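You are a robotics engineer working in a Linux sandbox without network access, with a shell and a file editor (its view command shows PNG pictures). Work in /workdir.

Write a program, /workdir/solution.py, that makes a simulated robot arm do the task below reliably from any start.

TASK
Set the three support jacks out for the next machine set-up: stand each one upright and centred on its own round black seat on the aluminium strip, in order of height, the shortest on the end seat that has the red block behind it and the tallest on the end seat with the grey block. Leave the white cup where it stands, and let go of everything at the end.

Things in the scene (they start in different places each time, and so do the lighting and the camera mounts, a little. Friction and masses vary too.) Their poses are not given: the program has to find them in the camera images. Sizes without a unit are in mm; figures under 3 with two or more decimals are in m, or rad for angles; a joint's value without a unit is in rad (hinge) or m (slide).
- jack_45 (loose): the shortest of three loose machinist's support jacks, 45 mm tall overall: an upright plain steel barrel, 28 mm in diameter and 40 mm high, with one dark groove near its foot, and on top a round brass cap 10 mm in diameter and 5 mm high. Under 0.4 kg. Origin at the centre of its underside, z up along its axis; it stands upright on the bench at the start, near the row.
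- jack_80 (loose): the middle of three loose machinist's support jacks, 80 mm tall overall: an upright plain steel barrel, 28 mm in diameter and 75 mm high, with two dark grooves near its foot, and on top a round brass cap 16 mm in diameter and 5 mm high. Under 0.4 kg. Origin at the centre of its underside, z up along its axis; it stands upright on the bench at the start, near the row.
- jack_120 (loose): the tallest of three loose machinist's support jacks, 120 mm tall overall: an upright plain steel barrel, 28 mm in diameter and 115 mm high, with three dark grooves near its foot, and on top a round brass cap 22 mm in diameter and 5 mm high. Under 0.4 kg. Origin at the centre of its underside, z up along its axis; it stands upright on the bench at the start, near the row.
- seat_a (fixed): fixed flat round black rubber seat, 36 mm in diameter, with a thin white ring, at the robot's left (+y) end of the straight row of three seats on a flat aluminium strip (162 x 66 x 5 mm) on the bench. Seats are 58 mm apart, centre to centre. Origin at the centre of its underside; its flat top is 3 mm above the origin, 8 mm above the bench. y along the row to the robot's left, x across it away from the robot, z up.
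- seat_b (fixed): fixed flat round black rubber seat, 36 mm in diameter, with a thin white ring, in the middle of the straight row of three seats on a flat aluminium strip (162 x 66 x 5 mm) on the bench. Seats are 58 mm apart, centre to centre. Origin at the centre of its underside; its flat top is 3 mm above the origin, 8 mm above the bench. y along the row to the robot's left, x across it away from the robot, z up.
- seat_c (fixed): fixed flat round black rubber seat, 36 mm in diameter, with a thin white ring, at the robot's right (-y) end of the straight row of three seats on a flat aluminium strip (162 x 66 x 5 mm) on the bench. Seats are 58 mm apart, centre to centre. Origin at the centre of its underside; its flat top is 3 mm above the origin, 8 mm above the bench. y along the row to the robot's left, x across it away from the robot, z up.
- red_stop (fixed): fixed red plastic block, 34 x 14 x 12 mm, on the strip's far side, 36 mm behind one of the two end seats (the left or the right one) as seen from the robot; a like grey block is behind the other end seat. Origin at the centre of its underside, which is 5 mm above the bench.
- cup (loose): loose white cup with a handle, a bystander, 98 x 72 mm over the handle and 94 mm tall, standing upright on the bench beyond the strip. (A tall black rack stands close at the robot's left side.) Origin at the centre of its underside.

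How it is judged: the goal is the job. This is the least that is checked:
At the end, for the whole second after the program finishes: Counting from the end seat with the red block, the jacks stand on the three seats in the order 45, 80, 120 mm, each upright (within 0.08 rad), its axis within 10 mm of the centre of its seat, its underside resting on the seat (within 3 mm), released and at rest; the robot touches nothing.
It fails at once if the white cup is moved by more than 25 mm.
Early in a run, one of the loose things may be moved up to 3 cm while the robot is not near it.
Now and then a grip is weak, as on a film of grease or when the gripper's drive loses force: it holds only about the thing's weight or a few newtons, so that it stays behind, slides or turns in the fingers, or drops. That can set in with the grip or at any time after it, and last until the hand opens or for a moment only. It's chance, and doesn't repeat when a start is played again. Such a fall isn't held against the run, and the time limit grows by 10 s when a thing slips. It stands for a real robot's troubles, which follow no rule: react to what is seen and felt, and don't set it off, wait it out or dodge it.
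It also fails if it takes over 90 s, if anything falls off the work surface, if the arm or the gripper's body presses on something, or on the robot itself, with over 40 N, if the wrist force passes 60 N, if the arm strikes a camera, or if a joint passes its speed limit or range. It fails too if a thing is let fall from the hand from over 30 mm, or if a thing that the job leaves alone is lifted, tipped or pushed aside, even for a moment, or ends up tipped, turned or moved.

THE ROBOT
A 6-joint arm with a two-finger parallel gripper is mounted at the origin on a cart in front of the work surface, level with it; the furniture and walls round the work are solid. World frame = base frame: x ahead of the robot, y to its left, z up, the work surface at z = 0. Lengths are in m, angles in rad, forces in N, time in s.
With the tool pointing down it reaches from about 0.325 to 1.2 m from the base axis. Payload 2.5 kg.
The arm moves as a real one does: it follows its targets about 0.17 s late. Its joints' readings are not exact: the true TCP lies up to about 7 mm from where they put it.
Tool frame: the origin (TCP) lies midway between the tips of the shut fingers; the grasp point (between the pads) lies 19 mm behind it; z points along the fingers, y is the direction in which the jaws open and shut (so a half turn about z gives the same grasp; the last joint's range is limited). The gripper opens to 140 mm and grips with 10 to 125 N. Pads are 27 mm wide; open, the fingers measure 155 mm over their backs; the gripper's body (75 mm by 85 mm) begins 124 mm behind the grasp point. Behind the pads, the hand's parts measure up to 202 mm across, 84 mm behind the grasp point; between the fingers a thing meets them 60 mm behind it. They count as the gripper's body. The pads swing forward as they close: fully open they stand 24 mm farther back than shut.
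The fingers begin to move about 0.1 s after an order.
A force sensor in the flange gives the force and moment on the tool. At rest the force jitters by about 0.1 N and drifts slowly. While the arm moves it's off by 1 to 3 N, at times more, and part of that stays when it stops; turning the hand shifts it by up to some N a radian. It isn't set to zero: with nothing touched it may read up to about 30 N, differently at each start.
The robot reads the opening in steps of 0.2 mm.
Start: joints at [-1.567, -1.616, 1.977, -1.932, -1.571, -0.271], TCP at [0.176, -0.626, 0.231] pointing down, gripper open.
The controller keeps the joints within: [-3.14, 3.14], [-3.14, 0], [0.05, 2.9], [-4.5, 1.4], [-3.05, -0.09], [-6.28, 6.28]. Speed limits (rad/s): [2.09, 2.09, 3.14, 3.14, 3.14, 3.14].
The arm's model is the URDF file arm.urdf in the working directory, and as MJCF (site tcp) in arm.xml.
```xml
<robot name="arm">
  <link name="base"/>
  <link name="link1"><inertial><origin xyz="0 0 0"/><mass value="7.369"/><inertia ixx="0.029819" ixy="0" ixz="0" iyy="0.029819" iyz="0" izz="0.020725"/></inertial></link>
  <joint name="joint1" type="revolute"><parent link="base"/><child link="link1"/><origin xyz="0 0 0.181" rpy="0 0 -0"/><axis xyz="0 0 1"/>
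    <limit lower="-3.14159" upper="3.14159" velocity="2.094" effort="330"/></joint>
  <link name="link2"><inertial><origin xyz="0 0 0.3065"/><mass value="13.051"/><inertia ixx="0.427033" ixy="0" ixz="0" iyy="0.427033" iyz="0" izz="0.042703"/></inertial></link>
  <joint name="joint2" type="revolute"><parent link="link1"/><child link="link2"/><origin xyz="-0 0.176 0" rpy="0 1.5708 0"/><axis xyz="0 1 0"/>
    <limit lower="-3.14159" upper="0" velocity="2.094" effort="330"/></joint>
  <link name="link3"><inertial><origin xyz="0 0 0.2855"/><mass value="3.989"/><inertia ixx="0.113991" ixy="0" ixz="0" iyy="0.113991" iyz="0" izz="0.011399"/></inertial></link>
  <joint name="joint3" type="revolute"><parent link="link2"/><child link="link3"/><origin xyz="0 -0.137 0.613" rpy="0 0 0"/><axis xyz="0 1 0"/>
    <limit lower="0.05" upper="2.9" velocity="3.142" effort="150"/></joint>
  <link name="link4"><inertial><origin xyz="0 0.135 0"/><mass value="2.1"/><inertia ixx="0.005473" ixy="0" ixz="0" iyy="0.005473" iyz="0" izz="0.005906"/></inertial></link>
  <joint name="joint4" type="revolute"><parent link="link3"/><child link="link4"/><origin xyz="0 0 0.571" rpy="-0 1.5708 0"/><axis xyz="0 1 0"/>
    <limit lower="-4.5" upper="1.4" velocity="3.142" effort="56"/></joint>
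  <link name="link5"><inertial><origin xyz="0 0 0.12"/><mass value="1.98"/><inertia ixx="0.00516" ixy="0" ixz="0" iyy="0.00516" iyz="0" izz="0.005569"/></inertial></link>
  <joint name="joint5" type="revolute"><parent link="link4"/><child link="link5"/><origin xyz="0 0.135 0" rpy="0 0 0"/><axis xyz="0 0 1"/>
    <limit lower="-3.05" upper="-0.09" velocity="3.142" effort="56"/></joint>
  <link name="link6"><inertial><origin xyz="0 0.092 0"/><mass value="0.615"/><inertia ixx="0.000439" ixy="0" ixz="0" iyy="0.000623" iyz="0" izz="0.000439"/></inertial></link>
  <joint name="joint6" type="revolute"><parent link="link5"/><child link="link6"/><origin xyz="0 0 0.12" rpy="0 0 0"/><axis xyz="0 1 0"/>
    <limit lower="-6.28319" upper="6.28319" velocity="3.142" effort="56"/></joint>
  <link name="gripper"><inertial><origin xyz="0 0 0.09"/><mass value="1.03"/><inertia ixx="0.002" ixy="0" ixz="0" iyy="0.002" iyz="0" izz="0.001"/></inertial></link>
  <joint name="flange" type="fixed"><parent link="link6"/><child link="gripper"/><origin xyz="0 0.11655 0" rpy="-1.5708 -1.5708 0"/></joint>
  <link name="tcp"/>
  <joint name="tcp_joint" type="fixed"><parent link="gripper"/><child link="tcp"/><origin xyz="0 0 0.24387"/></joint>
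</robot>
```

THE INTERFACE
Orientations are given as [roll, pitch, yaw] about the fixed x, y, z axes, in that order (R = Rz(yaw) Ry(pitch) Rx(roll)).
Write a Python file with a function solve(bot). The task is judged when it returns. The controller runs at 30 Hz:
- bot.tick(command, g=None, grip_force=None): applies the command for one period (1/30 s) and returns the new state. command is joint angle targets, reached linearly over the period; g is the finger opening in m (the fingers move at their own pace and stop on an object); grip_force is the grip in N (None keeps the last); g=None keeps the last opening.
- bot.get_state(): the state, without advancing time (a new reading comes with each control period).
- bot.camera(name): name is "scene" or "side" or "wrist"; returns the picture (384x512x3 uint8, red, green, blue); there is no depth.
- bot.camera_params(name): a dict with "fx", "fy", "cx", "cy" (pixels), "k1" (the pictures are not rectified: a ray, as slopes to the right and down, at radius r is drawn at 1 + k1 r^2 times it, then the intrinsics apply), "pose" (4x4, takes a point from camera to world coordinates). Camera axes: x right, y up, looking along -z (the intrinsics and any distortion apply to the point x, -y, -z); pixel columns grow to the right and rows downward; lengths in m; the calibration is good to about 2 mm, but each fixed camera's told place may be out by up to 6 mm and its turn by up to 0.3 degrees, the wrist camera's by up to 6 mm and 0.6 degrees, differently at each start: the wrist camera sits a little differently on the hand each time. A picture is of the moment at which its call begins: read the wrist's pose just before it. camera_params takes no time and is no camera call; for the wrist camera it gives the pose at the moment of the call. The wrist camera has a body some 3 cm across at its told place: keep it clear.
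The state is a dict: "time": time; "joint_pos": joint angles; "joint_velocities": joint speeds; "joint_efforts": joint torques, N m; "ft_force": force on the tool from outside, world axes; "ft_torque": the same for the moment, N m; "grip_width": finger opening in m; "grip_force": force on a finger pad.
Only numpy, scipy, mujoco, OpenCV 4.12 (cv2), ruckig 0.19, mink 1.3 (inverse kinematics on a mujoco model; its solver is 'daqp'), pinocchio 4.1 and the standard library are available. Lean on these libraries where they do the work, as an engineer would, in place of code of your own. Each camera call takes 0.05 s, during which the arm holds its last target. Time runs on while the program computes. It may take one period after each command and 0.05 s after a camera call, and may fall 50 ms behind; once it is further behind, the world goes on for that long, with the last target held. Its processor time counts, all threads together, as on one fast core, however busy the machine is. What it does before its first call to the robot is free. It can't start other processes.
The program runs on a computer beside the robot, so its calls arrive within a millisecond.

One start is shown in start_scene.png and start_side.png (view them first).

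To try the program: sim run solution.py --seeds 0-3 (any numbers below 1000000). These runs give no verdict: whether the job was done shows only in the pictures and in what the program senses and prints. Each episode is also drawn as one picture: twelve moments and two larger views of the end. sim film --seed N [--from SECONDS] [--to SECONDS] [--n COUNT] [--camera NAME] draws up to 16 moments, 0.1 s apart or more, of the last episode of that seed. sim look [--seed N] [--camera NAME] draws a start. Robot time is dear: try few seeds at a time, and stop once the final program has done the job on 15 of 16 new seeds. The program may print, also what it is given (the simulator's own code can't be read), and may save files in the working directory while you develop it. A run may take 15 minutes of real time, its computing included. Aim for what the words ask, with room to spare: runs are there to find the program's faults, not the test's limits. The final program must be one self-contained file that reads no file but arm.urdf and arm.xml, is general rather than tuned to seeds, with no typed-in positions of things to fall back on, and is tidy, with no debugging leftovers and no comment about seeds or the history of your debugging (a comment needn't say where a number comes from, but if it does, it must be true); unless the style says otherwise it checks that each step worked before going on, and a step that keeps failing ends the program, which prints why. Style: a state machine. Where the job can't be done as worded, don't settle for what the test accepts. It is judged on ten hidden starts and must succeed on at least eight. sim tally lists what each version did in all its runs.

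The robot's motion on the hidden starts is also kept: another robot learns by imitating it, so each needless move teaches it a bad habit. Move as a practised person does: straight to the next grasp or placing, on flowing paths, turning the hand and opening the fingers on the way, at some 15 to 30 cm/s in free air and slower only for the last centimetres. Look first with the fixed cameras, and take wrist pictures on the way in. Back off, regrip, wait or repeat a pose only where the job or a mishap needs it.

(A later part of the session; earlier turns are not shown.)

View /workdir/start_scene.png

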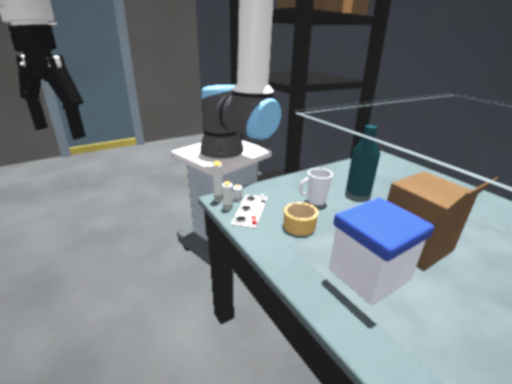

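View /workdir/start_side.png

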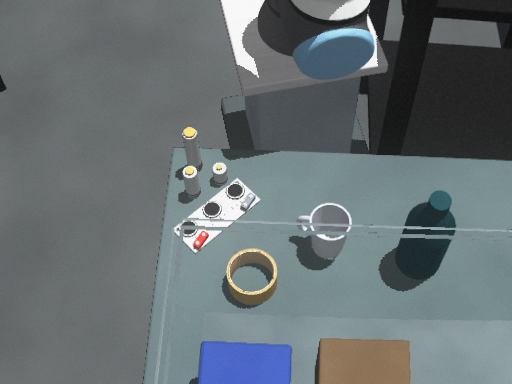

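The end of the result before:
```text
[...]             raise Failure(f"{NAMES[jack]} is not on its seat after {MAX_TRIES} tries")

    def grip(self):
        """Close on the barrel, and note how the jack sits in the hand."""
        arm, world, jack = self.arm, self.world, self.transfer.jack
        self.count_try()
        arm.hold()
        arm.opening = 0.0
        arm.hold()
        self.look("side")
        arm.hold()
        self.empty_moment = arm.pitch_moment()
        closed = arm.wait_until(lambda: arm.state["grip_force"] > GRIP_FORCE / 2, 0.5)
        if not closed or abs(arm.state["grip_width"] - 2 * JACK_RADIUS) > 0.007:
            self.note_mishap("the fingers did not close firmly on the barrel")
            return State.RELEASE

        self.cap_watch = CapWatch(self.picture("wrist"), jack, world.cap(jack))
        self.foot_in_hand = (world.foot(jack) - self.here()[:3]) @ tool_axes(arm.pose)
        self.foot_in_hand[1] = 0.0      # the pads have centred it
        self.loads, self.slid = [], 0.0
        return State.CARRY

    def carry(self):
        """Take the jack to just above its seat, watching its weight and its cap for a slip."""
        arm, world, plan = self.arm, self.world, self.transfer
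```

```bash
cd /workdir && cat -n solution.py | sed -n 1,560p
```

```bash
cd /workdir && cat -n solution.py | sed -n 561,1100p; cat wrap.txt
```

```text
     1	"""Stand three support jacks on their seats, in order of height.
     2	
     3	With the tool pointing straight down, the upper arm leans back into the rack at the robot's
     4	left. The hand therefore leans in from the right, jaws level and camera on top, and takes each
     5	jack from the side. Jacks are carried just clear of the seats, round one another where possible.
     6	
     7	A hand pose is [x, y, z, azimuth, lean, roll]: the grasp point, the compass direction from it
     8	to the wrist, the tool's angle from the vertical, and its turn about its own axis.
     9	"""
    10	import itertools
    11	from dataclasses import dataclass
    12	from enum import Enum, auto
    13	from functools import cache
    14	
    15	import cv2
    16	import mink
    17	import mujoco
    18	import numpy as np
    19	import ruckig
    20	from scipy.interpolate import BSpline, CubicSpline
    21	from scipy.optimize import least_squares
    22	from scipy.spatial import ConvexHull
    23	from scipy.spatial.transform import Rotation
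    24	
    25	cv2.setNumThreads(1)
    26	
    27	# Things. Jacks are numbered 0, 1, 2 from the shortest, seats 0, 1, 2 from the red block.
    28	JACKS = range(3)
    29	NAMES = ("jack_45", "jack_80", "jack_120")
    30	JACK_HEIGHT = (0.045, 0.080, 0.120)
    31	JACK_RADIUS = 0.014
    32	CAP_RADIUS = (0.005, 0.008, 0.011)
    33	CAP_HEIGHT = 0.005
    34	SEAT_PITCH = 0.058
    35	SEAT_TOP = 0.008
    36	SEAT_RADIUS = 0.018
    37	SEAT_DISC = 0.014                   # radius of the black disc inside the white ring
    38	STRIP_TOP = 0.005
    39	STRIP_MARGIN = 0.022                # from the line of seats to the strip's near edge
    40	BLOCK_OFFSET = 0.036
    41	BLOCK_TOP = 0.017
    42	
    43	# Hand.
    44	GRASP_DEPTH = 0.019                 # grasp point behind the TCP
    45	PAD_HALF_WIDTH = 0.0135
    46	PAD_THICKNESS = 0.0075
    47	OPEN_SETBACK = 0.024                # finger tips behind the TCP when fully open
    48	OPENING = 0.048
    49	GRIP_FORCE = 13.0                   # light, so that a jack that lands early yields in the pads
    50	LEAN = np.radians(60)
    51	AZIMUTHS = np.radians(np.arange(-150, -74, 5))
    52	GRASP_HEIGHTS = ((0.032,), (0.053, 0.068), (0.080, 0.105))
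    53	
    54	# Arm. It must stay on its own side of an upright plane: the face of the rack, as measured in
    55	# camera pictures of the cell.
    56	SHOULDER_HEIGHT, SHOULDER_OFFSET, WRIST_OFFSET = 0.181, 0.176, 0.174
    57	UPPER_ARM, FOREARM, WRIST_LINK, HAND_LENGTH = 0.613, 0.571, 0.120, 0.360
    58	UPPER_ARM_RADIUS = 0.06
    59	KEEP_OUT_BEARING, KEEP_OUT_DISTANCE = np.radians(75), 0.17
    60	HAND_INERTIA = 0.24                 # wrist moment per unit of the TCP's acceleration
    61	
    62	# Motion.
    63	DT = 1 / 30
    64	LEAD = 0.085                        # targets run this far ahead, against the arm's lag
    65	FREE_SPEED = 0.28
    66	CARRY_SPEED = 0.17
    67	CONTACT_SPEED = 0.04
    68	TOUCH_SPEED = 0.005
    69	TOUCH_GAP = 0.0012                  # a jack is felt down from this far above its seat
    70	ACCELERATION = 0.6
    71	METRIC = np.array([1, 1, 1, 0.15, 0.12, 0.12])      # path length per unit of each pose entry
    72	CARRY_HEIGHT = SEAT_TOP + 0.007
    73	CLEARANCE = 0.009
    74	FALL_TIME = np.sqrt(2 * CARRY_HEIGHT / 9.81)
    75	UP = np.array([0, 0, 1.0, 0, 0, 0])
    76	LEVEL = slice(0, 2)
    77	
    78	# Checks.
    79	SEATED_WITHIN = 0.005
    80	BUMP_FORCE = 15.0
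    81	SLIP_PIXELS = 2.5
    82	LOOK_TICKS = 14                     # control periods between looks at a carried jack
    83	NO_LOAD = 0.08                      # wrist moment under which a jack counts as supported
    84	MAX_TRIES = 8
    85	TIME_LIMIT = 85.0
    86	
    87	
    88	class Failure(Exception):
    89	    """The job cannot go on."""
    90	
    91	
    92	def unit(angle):
    93	    return np.stack([np.cos(angle), np.sin(angle)], axis=-1)
    94	
    95	
    96	def tool_axes(poses):
    97	    """Tool-to-world rotation matrices of hand poses."""
    98	    (ca, sa), (cl, sl), (cr, sr) = (np.moveaxis(unit(poses[..., i]), -1, 0) for i in (3, 4, 5))
    99	    top = np.stack([-ca * cl, -sa * cl, sl], axis=-1)
   100	    across = np.stack([-sa, ca, np.zeros_like(sa)], axis=-1)
   101	    along = np.stack([-ca * sl, -sa * sl, -cl], axis=-1)
   102	    cr, sr = cr[..., None], sr[..., None]
   103	    return np.stack([cr * top + sr * across, cr * across - sr * top, along], axis=-1)
   104	
   105	
   106	def hand_pose(point, azimuth):
   107	    return np.r_[point, azimuth, LEAN, 0.0]
   108	
   109	
   110	# ---------------------------------------------------------------------------- perception
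   111	
   112	class Picture:
   113	    """An image, the told camera model, and how the filter's state corrects the camera pose."""
   114	
   115	    def __init__(self, image, params, pose_jacobian):
   116	        self.image = image
   117	        self.told = np.asarray(params["pose"]) @ np.diag([1.0, -1.0, -1.0, 1.0])
   118	        self.focal = np.array([params["fx"], params["fy"]])
   119	        self.centre = np.array([params["cx"], params["cy"]])
   120	        self.k1 = params["k1"]
   121	        self.pose_jacobian = pose_jacobian
   122	        self.rotation, self.origin = self.told[:3, :3], self.told[:3, 3]
   123	
   124	    def correct(self, state):
   125	        twist = self.pose_jacobian @ state
   126	        self.origin = self.told[:3, 3] + self.told[:3, :3] @ twist[:3]
   127	        self.rotation = self.told[:3, :3] @ cv2.Rodrigues(twist[3:])[0]
   128	
   129	    def _pixels(self, local):
   130	        slopes = local[..., :2] / local[..., 2:]
   131	        bend = 1 + self.k1 * np.sum(slopes ** 2, axis=-1, keepdims=True)
   132	        return self.centre + self.focal * slopes * bend
   133	
   134	    def project(self, points):
   135	        return self._pixels((points - self.origin) @ self.rotation)
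   136	
   137	    def jacobians(self, point):
   138	        """Derivatives of a point's pixel by the filter's state and by the point."""
   139	        local = (point - self.origin) @ self.rotation
   140	        by_local = (self._pixels(local + 1e-5 * np.eye(3)) - self._pixels(local)).T / 1e-5
   141	        by_twist = by_local @ np.hstack([-np.eye(3), np.cross(np.eye(3), local)])
   142	        return by_twist @ self.pose_jacobian, by_local @ self.rotation.T
   143	
   144	    def on_level(self, pixel, z):
   145	        """The point at height z that is seen at a pixel."""
   146	        slopes = cv2.undistortPoints(((pixel - self.centre) / self.focal).reshape(1, 1, 2),
   147	                                     np.eye(3), np.array([self.k1, 0, 0, 0])).ravel()
   148	        ray = self.rotation @ np.r_[slopes, 1.0]
   149	        return self.origin + ray * (z - self.origin[2]) / ray[2]
   150	
   151	    def colours(self, pixels):
   152	        """Colours at a two-dimensional array of pixel positions."""
   153	        return cv2.remap(self.image, pixels.astype(np.float32), None, cv2.INTER_LINEAR)
   154	
   155	    def brightness(self, pixels):
   156	        return self.colours(pixels).mean(axis=-1)
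   157	
   158	
   159	@dataclass(eq=False)
   160	class Blob:
   161	    pixel: np.ndarray
   162	    area: float
   163	
   164	
   165	def brass_mask(image):
   166	    red, green, blue = cv2.split(image.astype(np.float32))
   167	    return (np.minimum(red, green) - blue > 0.16 * np.maximum(red, 90)).astype(np.uint8)
   168	
   169	
   170	def brass_blobs(image):
   171	    """The brass-coloured patches. Small ones that only touch by a thin neck are told apart."""
   172	    _, labels, stats, centres = cv2.connectedComponentsWithStats(brass_mask(image))
   173	    blobs = []
   174	    for i in np.flatnonzero(stats[1:, cv2.CC_STAT_AREA] >= 10) + 1:
   175	        left, top, width, height, area = stats[i]
   176	        if area > 400:
   177	            blobs.append(Blob(centres[i], area))
   178	            continue
   179	        patch = np.pad(labels[top:top + height, left:left + width] == i, 1)
   180	        cores = cv2.erode(patch.astype(np.uint8), np.ones((3, 3), np.uint8))
   181	        _, nearest = cv2.distanceTransformWithLabels(1 - cores, cv2.DIST_L2, 3)
   182	        for core in np.unique(nearest[cores > 0]):
   183	            rows, columns = np.nonzero(patch & (nearest == core))
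   184	            blobs.append(Blob(np.array([left + columns.mean(), top + rows.mean()]) - 1, len(rows)))
   185	    return blobs
   186	
   187	
   188	def red_patches(image):
   189	    """Centres of the three largest red patches."""
   190	    red, green, blue = cv2.split(image.astype(np.float32))
   191	    mask = (red - np.maximum(green, blue) > 0.45 * np.maximum(red, 90)).astype(np.uint8)
   192	    mask = cv2.dilate(mask, np.ones((5, 5), np.uint8))
   193	    _, _, stats, centres = cv2.connectedComponentsWithStats(mask)
   194	    return centres[1:][np.argsort(-stats[1:, cv2.CC_STAT_AREA])[:3]]
   195	
   196	
   197	def cap_outline(picture, jack, centre):
   198	    ring = CAP_RADIUS[jack] * unit(np.linspace(0, 2 * np.pi, 24, endpoint=False))
   199	    rims = [np.c_[ring, np.full(len(ring), z)] for z in (-CAP_HEIGHT / 2, CAP_HEIGHT / 2)]
   200	    return cv2.convexHull(picture.project(centre + np.vstack(rims)).astype(np.float32))
   201	
   202	
   203	def cap_area(picture, jack, centre):
   204	    """Pixel area of a jack's cap, upright and in full view, less its blurred fringe."""
   205	    outline = cap_outline(picture, jack, centre)
   206	    return cv2.contourArea(outline) - 0.22 * cv2.arcLength(outline, True)
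   207	
   208	
   209	class CapWatch:
   210	    """Follows a held jack in wrist pictures by the lower half of its cap.
   211	
   212	    That half has the jack's own barrel behind it, so nothing in the background can confuse it.
   213	    """
   214	
   215	    def __init__(self, picture, jack, centre):
   216	        left, top, width, height = cv2.boundingRect(cap_outline(picture, jack, centre))
   217	        self.corner = np.array([left, top + height // 2])
   218	        self.pattern = brass_mask(picture.image)[top + height // 2:top + height + 5,
   219	                                                 left:left + width]
   220	        self.pixels_per_metre = np.linalg.norm(picture.jacobians(centre)[1][:, 2])
   221	
   222	    def slide(self, picture):
   223	        """How far the cap has moved since the last change: 0 if it has not, inf if it is gone."""
   224	        left, top = np.maximum(self.corner - 15, 0)
   225	        window = brass_mask(picture.image[top:top + 100, left:left + 30 + self.pattern.shape[1]])
   226	        misfits = cv2.matchTemplate(window, self.pattern, cv2.TM_SQDIFF)
   227	        least, _, where, _ = cv2.minMaxLoc(misfits)
   228	        if least > 0.5 * self.pattern.sum():
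   229	            return np.inf
   230	        shift = np.array([left, top]) + where - self.corner
   231	        if np.linalg.norm(shift) < SLIP_PIXELS:
   232	            return 0.0
   233	        self.corner += shift
   234	        return np.linalg.norm(shift) / self.pixels_per_metre
   235	
   236	
   237	def dark_to_light(profiles, offsets):
   238	    """Where each brightness profile first leaves the dark; NaN for those without such an edge."""
   239	    dark, light = np.percentile(profiles[:, 0], 25), np.percentile(profiles.max(axis=1), 60)
   240	    level = (dark + light) / 2
   241	    first = np.argmax(profiles > level, axis=1)
   242	    rows = np.arange(len(profiles))
   243	    before, after = profiles[rows, first - 1], profiles[rows, first]
   244	    edges = offsets[first] - (offsets[1] - offsets[0]) * (after - level) / (after - before + 1e-9)
   245	    good = (first > 0) & (profiles[:, 0] < (dark + level) / 2) & (light > 2 * dark + 15)
   246	    return np.where(good, edges, np.nan)
   247	
   248	
   249	def find_seat(picture, guess):
   250	    """Centre of the black disc near a guess and the share of its edge that shows, or None."""
   251	    spokes = unit(np.linspace(0, 2 * np.pi, 36, endpoint=False))
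   252	    radii = np.arange(0.005, 0.021, 0.0005)
   253	    centre = guess[:2]
   254	    for _ in range(2):
   255	        points = centre + spokes[:, None] * radii[:, None]
   256	        points = np.dstack([points, np.full(points.shape[:2], SEAT_TOP)])
   257	        edges = dark_to_light(picture.brightness(picture.project(points)), radii)
   258	        rim = (centre + spokes * edges[:, None])[np.isfinite(edges)]
   259	        if len(rim) < 20:
   260	            return None
   261	        fit = least_squares(lambda c: 1e3 * (np.linalg.norm(rim - c, axis=1) - SEAT_DISC), centre,
   262	                            loss="cauchy", f_scale=0.5, x_scale=1e-3, max_nfev=6)
   263	        centre = fit.x
   264	    share = np.sum(np.abs(fit.fun) < 1.0) / len(spokes)
   265	    return (np.r_[centre, SEAT_TOP], share) if share > 0.6 else None
   266	
   267	
   268	class World:
   269	    """Kalman filter over the row, the jacks, and the errors of the joints and camera mounts."""
   270	
   271	    JOINTS, ROW = slice(0, 6), slice(18, 21)
   272	    MOUNT = {"wrist": slice(6, 12), "side": slice(12, 18)}
   273	    FOOT = [slice(21 + 3 * jack, 24 + 3 * jack) for jack in JACKS]
   274	
   275	    def __init__(self):
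   276	        spread = ([0.002] * 6 + [0.003] * 3 + [0.005] * 3 + [0.003] * 3 + [0.0025] * 3
   277	                  + [0.02, 0.02, 0.2] + [0.0] * 9)
   278	        self.state = np.zeros(len(spread))
   279	        self.covariance = np.diag(np.square(spread))
   280	        self.red_end = 0            # +1 if the red block is at the row's left end, -1 if right
   281	        self.found = set()
   282	        self.bench = None           # edges of the bench top, as (normal, offset)
   283	
   284	    def foot(self, jack):
   285	        return self.state[self.FOOT[jack]].copy()
   286	
   287	    def feet(self):
   288	        return {jack: self.foot(jack) for jack in sorted(self.found)}
   289	
   290	    def cap(self, jack):
   291	        return self.foot(jack) + [0, 0, JACK_HEIGHT[jack] - CAP_HEIGHT / 2]
   292	
   293	    def row_point(self, seat, behind, z):
   294	        x, y, yaw = self.state[self.ROW]
   295	        left = self.red_end * (1 - seat) * SEAT_PITCH
   296	        return np.r_[[x, y] + behind * unit(yaw) + left * unit(yaw + np.pi / 2), z]
   297	
   298	    def seat(self, seat):
   299	        return self.row_point(seat, 0.0, SEAT_TOP)
   300	
   301	    def blocks(self):
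   302	        """The red and the grey block, as short posts (x, y, top, radius)."""
   303	        return [np.r_[self.row_point(seat + along, BLOCK_OFFSET, BLOCK_TOP), 0.009]
   304	                for seat in (0, 2) for along in (-0.2, 0.0, 0.2)]
   305	
   306	    def short_of_strip(self, point):
   307	        """How far a point lies before the strip's near edge."""
   308	        x, y, yaw = self.state[self.ROW]
   309	        return ([x, y] - point[:2]) @ unit(yaw) - STRIP_MARGIN
< truncated lines 310-315 >
...0 else 0.0
   316	
   317	    def seated(self, jack):
   318	        return (jack in self.found
   319	                and np.linalg.norm(self.foot(jack) - self.seat(jack)) < SEATED_WITHIN)
   320	
   321	    def put(self, jack, foot, spread, height_spread=0.0):
   322	        """Start a jack's estimate afresh."""
   323	        where = self.FOOT[jack]
   324	        self.state[where] = foot
   325	        self.covariance[where, :] = self.covariance[:, where] = 0
   326	        self.covariance[where, where] = np.diag(np.square([spread, spread, height_spread]))
   327	        self.found.add(jack)
   328	
   329	    def picture(self, name, image, params, arm):
   330	        jacobian = np.zeros((6, len(self.state)))
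   331	        jacobian[:, self.MOUNT[name]] = np.eye(6)
   332	        picture = Picture(image, params, jacobian)
   333	        if name == "wrist":
   334	            linear, angular = arm.jacobian(picture.origin)
   335	            jacobian[:, self.JOINTS] = np.vstack([picture.rotation.T @ linear,
   336	                                                  picture.rotation.T @ angular])
   337	            self.covariance[self.JOINTS, self.JOINTS] += 0.0003 ** 2 * np.eye(6)
   338	        picture.correct(self.state)
   339	        return picture
   340	
   341	    def _update(self, picture, error, jacobian, noise):
   342	        """Take in a pixel measurement, unless it is too far from what was expected."""
   343	        spread = jacobian @ self.covariance @ jacobian.T + noise ** 2 * np.eye(len(error))
   344	        if error @ np.linalg.solve(spread, error) > 12 + 2 * len(error):
   345	            return False
   346	        gain = np.linalg.solve(spread, jacobian @ self.covariance).T
   347	        self.state += gain @ error
   348	        self.covariance -= gain @ spread @ gain.T
   349	        picture.correct(self.state)
   350	        return True
   351	
   352	    def see_fingers(self, picture, arm):
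   353	        """Find the wrist camera's place on the hand from the outline of the wide-open pads."""
   354	        tcp, axes = arm.tcp()
   355	        inner, outer, top = arm.state["grip_width"] / 2, PAD_THICKNESS, PAD_HALF_WIDTH
   356	        # Points (x, y beyond the pad's face, distance behind its tip), the direction of the
   357	        # edge they lie on and a direction into the pad.
   358	        outline = [((top, y, 0), (0, 1, 0), (-1, 0, 0)) for y in (0.002, 0.005)]
   359	        outline += [((top, outer, back), (0, 0, 1), (-1, 0, 0)) for back in (0.008, 0.02, 0.03)]
   360	        tip = [((x, 0, 0), (1, 0, 0), (0, 0, 1)) for x in (0.009, 0.002, -0.006)]
   361	        # Behind the other pad's tip stands the dark leg of the bench, so only one tip is used.
   362	        marks = [(side, *mark) for side in (-1, 1) for mark in outline]
   363	        marks += [(1, *mark) for mark in tip]
   364	        sides, spots, tangents, inwards = (np.array(column) for column in zip(*marks))
   365	        mirror = np.c_[np.ones(len(sides)), sides, -np.ones(len(sides))]
   366	        points = tcp + ((spots + [0, inner, OPEN_SETBACK]) * mirror) @ axes.T
   367	        tangents, inwards = (1e-3 * (v * mirror) @ axes.T for v in (tangents, inwards))
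   368	
   369	        # The pads move with the camera, whatever the joints' errors.
   370	        picture.pose_jacobian[:, self.JOINTS] = 0
   371	        pixels = picture.project(points)
   372	        normals = (picture.project(points + tangents) - pixels) @ [[0, 1], [-1, 0]]
   373	        normals *= -np.sign(np.sum(normals * (picture.project(points + inwards) - pixels),
   374	                                   axis=1, keepdims=True))
   375	        normals /= np.linalg.norm(normals, axis=1, keepdims=True)
   376	        shifts = np.array(list(itertools.product(np.arange(-16, 17, 2.0), repeat=2)))[:, None]
   377	        contrast = (picture.brightness(pixels + shifts + 2 * normals)
   378	                    - picture.brightness(pixels + shifts - 2 * normals))
   379	        start = pixels + shifts[np.argmax(contrast.sum(axis=1))]
   380	        offsets = np.arange(-5, 5, 0.5)
   381	        profiles = picture.brightness(start[:, None] + normals[:, None] * offsets[:, None])
   382	        edges = start + normals * dark_to_light(profiles, offsets)[:, None]
   383	        used = 0
   384	        for point, normal, edge in zip(points, normals, edges):
   385	            if np.isfinite(edge[0]):
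   386	                used += self._update(picture, normal[None] @ (edge - picture.project(point)),
   387	                                     normal[None] @ picture.jacobians(point)[0], 0.7)
   388	        return used >= 0.6 * len(points)
   389	
   390	    def find_row(self, picture):
   391	        """Find the red block, then the row of three black discs in front of it."""
   392	        spots = np.vstack([0.007 * unit(np.arange(8) * np.pi / 4),
   393	                           0.020 * unit(np.arange(8) * np.pi / 4)])
   394	        best = (40.0, None)
   395	        for pixel in red_patches(picture.image):
   396	            block = picture.on_level(pixel, BLOCK_TOP - 0.003)[:2]
   397	            yaws = np.arctan2(block[1], block[0]) + np.radians(np.arange(-90, 90, 1.5))
   398	            for end in (1, -1):
   399	                steps = -end * SEAT_PITCH * unit(yaws + np.pi / 2)
   400	                seats = ((block - BLOCK_OFFSET * unit(yaws))[:, None]
   401	                         + steps[:, None] * np.arange(3)[:, None])
   402	                points = (seats[:, :, None] + spots).reshape(len(yaws), -1, 2)
   403	                points = np.dstack([points, np.full(points.shape[:2], SEAT_TOP)])
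   404	                grey = picture.brightness(picture.project(points)).reshape(len(yaws), 3, 2, -1)
   405	                scores = (grey[:, :, 1] - grey[:, :, 0]).mean(axis=(1, 2))
   406	                i = np.argmax(scores)
   407	                if scores[i] > best[0]:
   408	                    best = (scores[i], (end, np.r_[seats[i, 1], yaws[i]]))
   409	        if best[1] is None:
   410	            return False
   411	        self.red_end, self.state[self.ROW] = best[1]
   412	        return self.see_seats(picture) > 0
   413	
   414	    def find_bench(self, picture):
   415	        """Outline the bench top: the evenly coloured areas that the strip lies on."""
   416	        cell, corner = 0.002, self.seat(1)[:2] - 0.22
   417	        steps = np.arange(220) * cell
   418	        grid = np.dstack(np.meshgrid(corner[0] + steps, corner[1] + steps, [0.0]))
   419	        view = cv2.blur(picture.colours(picture.project(grid)), (3, 3))
   420	        contrast = cv2.morphologyEx(view, cv2.MORPH_GRADIENT, np.ones((3, 3), np.uint8))
   421	        _, labels = cv2.connectedComponents((contrast.max(axis=2) < 6).astype(np.uint8), connectivity=4)
   422	        beside = [self.row_point(seat, -STRIP_MARGIN - 0.01, 0)[:2] for seat in np.arange(0, 2, 0.2)]
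   423	        beside += [self.row_point(seat, BLOCK_OFFSET + 0.025, 0)[:2] for seat in np.arange(0, 2, 0.2)]
   424	        columns, rows = np.rint((beside - corner) / cell).astype(int).T
   425	        top = grid[np.isin(labels, labels[rows, columns]) & (labels > 0)][:, :2]
   426	        feet = [foot[:2] + JACK_RADIUS * unit(np.arange(8) * np.pi / 4) for foot in self.feet().values()]
   427	        self.bench = ConvexHull(np.vstack([top, beside, *feet])).equations
   428	
   429	    def see_seats(self, picture):
   430	        used = 0
   431	        for seat in range(3):
   432	            point = self.seat(seat)
   433	            if any(np.linalg.norm(foot - point) < 0.025 for foot in self.feet().values()):
   434	                continue
   435	            if sighting := find_seat(picture, point):
   436	                centre, share = sighting
   437	                jacobian, by_point = picture.jacobians(point)
   438	                dx, dy = point[:2] - self.state[self.ROW][:2]
   439	                jacobian[:, self.ROW] = by_point[:, :2] @ [[1, 0, -dy], [0, 1, dx]]
   440	                error = picture.project(centre) - picture.project(point)
   441	                used += self._update(picture, error, jacobian, 0.4 / share ** 2)
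   442	        return used
   443	
   444	    def _see_cap(self, picture, jack, blob):
   445	        cap = self.cap(jack)
   446	        fullness = blob.area / cap_area(picture, jack, cap)
   447	        if not 0.68 < fullness < 1.3:
   448	            return False
   449	        jacobian, by_point = picture.jacobians(cap)
   450	        jacobian[:, self.FOOT[jack]] = by_point
   451	        noise = 0.4 + 0.4 * abs(1 - fullness) * np.sqrt(blob.area)
   452	        return self._update(picture, blob.pixel - picture.project(cap), jacobian, noise)
   453	
   454	    def see_jacks(self, picture, sought=(), reach=0.05):
   455	        """Update the jacks from their caps, and search for the sought ones if they are not there.
   456	
   457	        Returns the jacks seen where they were expected and those found somewhere else.
   458	        """
   459	        blobs = brass_blobs(picture.image)
   460	        seen, moved = set(), set()
   461	        for jack in sorted(self.found, reverse=True):
   462	            expected = picture.project(self.cap(jack))
   463	            blob = min(blobs, key=lambda b: np.linalg.norm(b.pixel - expected), default=None)
   464	            if blob and self._see_cap(picture, jack, blob):
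   465	                seen.add(jack)
   466	                blobs.remove(blob)
   467	        for jack in sorted(set(sought) - seen, reverse=True):
   468	            known = jack in self.found
   469	            near = self.foot(jack) if known else np.r_[self.seat(1)[:2], 0.0]
   470	            rise = np.array([0, 0, JACK_HEIGHT[jack] - CAP_HEIGHT / 2])
   471	            options = []
   472	            for blob in blobs:
   473	                cap = picture.on_level(blob.pixel, near[2] + rise[2])
   474	                misfit = abs(np.log(blob.area / cap_area(picture, jack, cap)))
   475	                if (misfit < 0.3 and np.linalg.norm(cap - rise - near) < (reach if known else 0.2)
   476	                        and not any(self._part_of_cap(picture, other, blob)
   477	                                    for other in self.found - seen - {jack})):
   478	                    options.append((misfit, blob, cap - rise))
   479	            if options:
   480	                _, blob, foot = min(options, key=lambda option: option[0])
   481	                height_spread = np.sqrt(np.diag(self.covariance)[self.FOOT[jack]][2])
   482	                self.put(jack, foot, 0.03, height_spread)
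   483	                self._see_cap(picture, jack, blob)
   484	                blobs.remove(blob)
   485	                (seen if known and np.linalg.norm(foot - near) < 0.004 else moved).add(jack)
   486	        return seen, moved
   487	
   488	    def _part_of_cap(self, picture, jack, blob):
   489	        cap = self.cap(jack)
   490	        width = np.sqrt(cap_area(picture, jack, cap))
   491	        return np.linalg.norm(blob.pixel - picture.project(cap)) < 0.7 * width
   492	
   493	
   494	# ---------------------------------------------------------------------------- planning
   495	
   496	def jack_posts(feet):
   497	    """Standing jacks as posts (x, y, top, radius)."""
   498	    return [np.r_[foot[:2], foot[2] + JACK_HEIGHT[jack], JACK_RADIUS]
   499	            for jack, foot in feet.items()]
   500	
   501	
   502	def arm_clearance(poses):
   503	    """Gap between the upper arm and the keep-out plane."""
   504	    along = tool_axes(poses)[..., 2]
   505	    wrist = poses[..., :3] - (HAND_LENGTH - GRASP_DEPTH) * along
   506	    pan = (np.arctan2(wrist[..., 1], wrist[..., 0])
   507	           - np.arcsin(WRIST_OFFSET / np.linalg.norm(wrist[..., :2], axis=-1)))
   508	    link_angle = np.arctan2(np.sum(along[..., :2] * unit(pan), axis=-1), -along[..., 2])
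   509	    out = np.sum(wrist[..., :2] * unit(pan), axis=-1) - WRIST_LINK * np.cos(link_angle)
   510	    up = wrist[..., 2] - SHOULDER_HEIGHT - WRIST_LINK * np.sin(link_angle)
   511	    span = np.hypot(out, up)
   512	    cosine = (UPPER_ARM ** 2 + span ** 2 - FOREARM ** 2) / (2 * UPPER_ARM * span)
   513	    rise = np.arctan2(up, out) + np.arccos(cosine.clip(-1, 1))
   514	    bearing = KEEP_OUT_BEARING - pan
   515	    towards = np.cos(rise) * np.cos(bearing)
   516	    # The shoulder itself passes under the rack's shelves.
   517	    nearest = SHOULDER_OFFSET * np.sin(bearing) + np.maximum(0.09 * towards, UPPER_ARM * towards)
   518	    return KEEP_OUT_DISTANCE - UPPER_ARM_RADIUS - nearest
   519	
   520	
   521	def clearance(poses, posts, opening):
   522	    return np.minimum(hand_clearance(poses, posts, opening), arm_clearance(poses))
   523	
   524	
   525	def hand_clearance(poses, posts, opening):
   526	    """Least gap between the hand (pads, links and body, as boxes) and some posts."""
   527	    if not posts:
   528	        return np.ones(poses.shape[:-1])
   529	    balls = np.array([(x, y, z) for x, y, top, _ in posts
   530	                      for z in np.arange(top - 0.009, 0.01, -0.012)], np.float32)
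   531	    axes = tool_axes(poses).reshape(-1, 3, 3).astype(np.float32)
   532	    origins = np.einsum("ni,nij->nj", poses[..., :3].reshape(-1, 3).astype(np.float32), axes)
   533	    x, y, z = (axes[:, :, i] @ balls.T - origins[:, i, None] for i in range(3))
   534	    x, y, back = np.abs(x), np.abs(y), GRASP_DEPTH - z
   535	    face = opening / 2
   536	    nearest = np.inf
   537	    for half_x, y0, y1, back0, back1 in ((PAD_HALF_WIDTH, face, face + PAD_THICKNESS, 0, 0.065),
   538	                                         (0.018, 0, face + 0.008, 0.065, 0.14),
   539	                                         (PAD_HALF_WIDTH, 0, face + 0.031, 0.068, 0.14),
   540	                                         (PAD_HALF_WIDTH, 0, 0.068, 0.11, 0.18),
   541	                                         (0.038, 0, 0.045, 0.14, 0.3)):
   542	        nearest = np.minimum(nearest, np.maximum(x - half_x, 0) ** 2 + (y - y.clip(y0, y1)) ** 2
   543	                             + (back - back.clip(back0, back1)) ** 2)
   544	    return np.sqrt(nearest.min(axis=1)).reshape(poses.shape[:-1]) - JACK_RADIUS
   545	
   546	
   547	def load_clearance(feet, posts):
   548	    """Least gap between a carried jack and some posts, beside them or above them."""
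   549	    posts = np.array(posts)
   550	    beside = np.linalg.norm(feet[..., None, :2] - posts[:, :2], axis=-1) - posts[:, 3]
   551	    return np.maximum(beside - JACK_RADIUS, feet[..., None, 2] - posts[:, 2]).min(axis=-1)
   552	
   553	
   554	def crowding(gaps):
   555	    """Cost, in metres of detour, of the gaps along each path."""
   556	    shortfall = np.maximum(CLEARANCE - gaps, 0) / CLEARANCE
   557	    return 2 * shortfall.max(axis=-1) ** 2 + 0.5 * shortfall.mean(axis=-1)
   558	
   559	
   560	@cache
```

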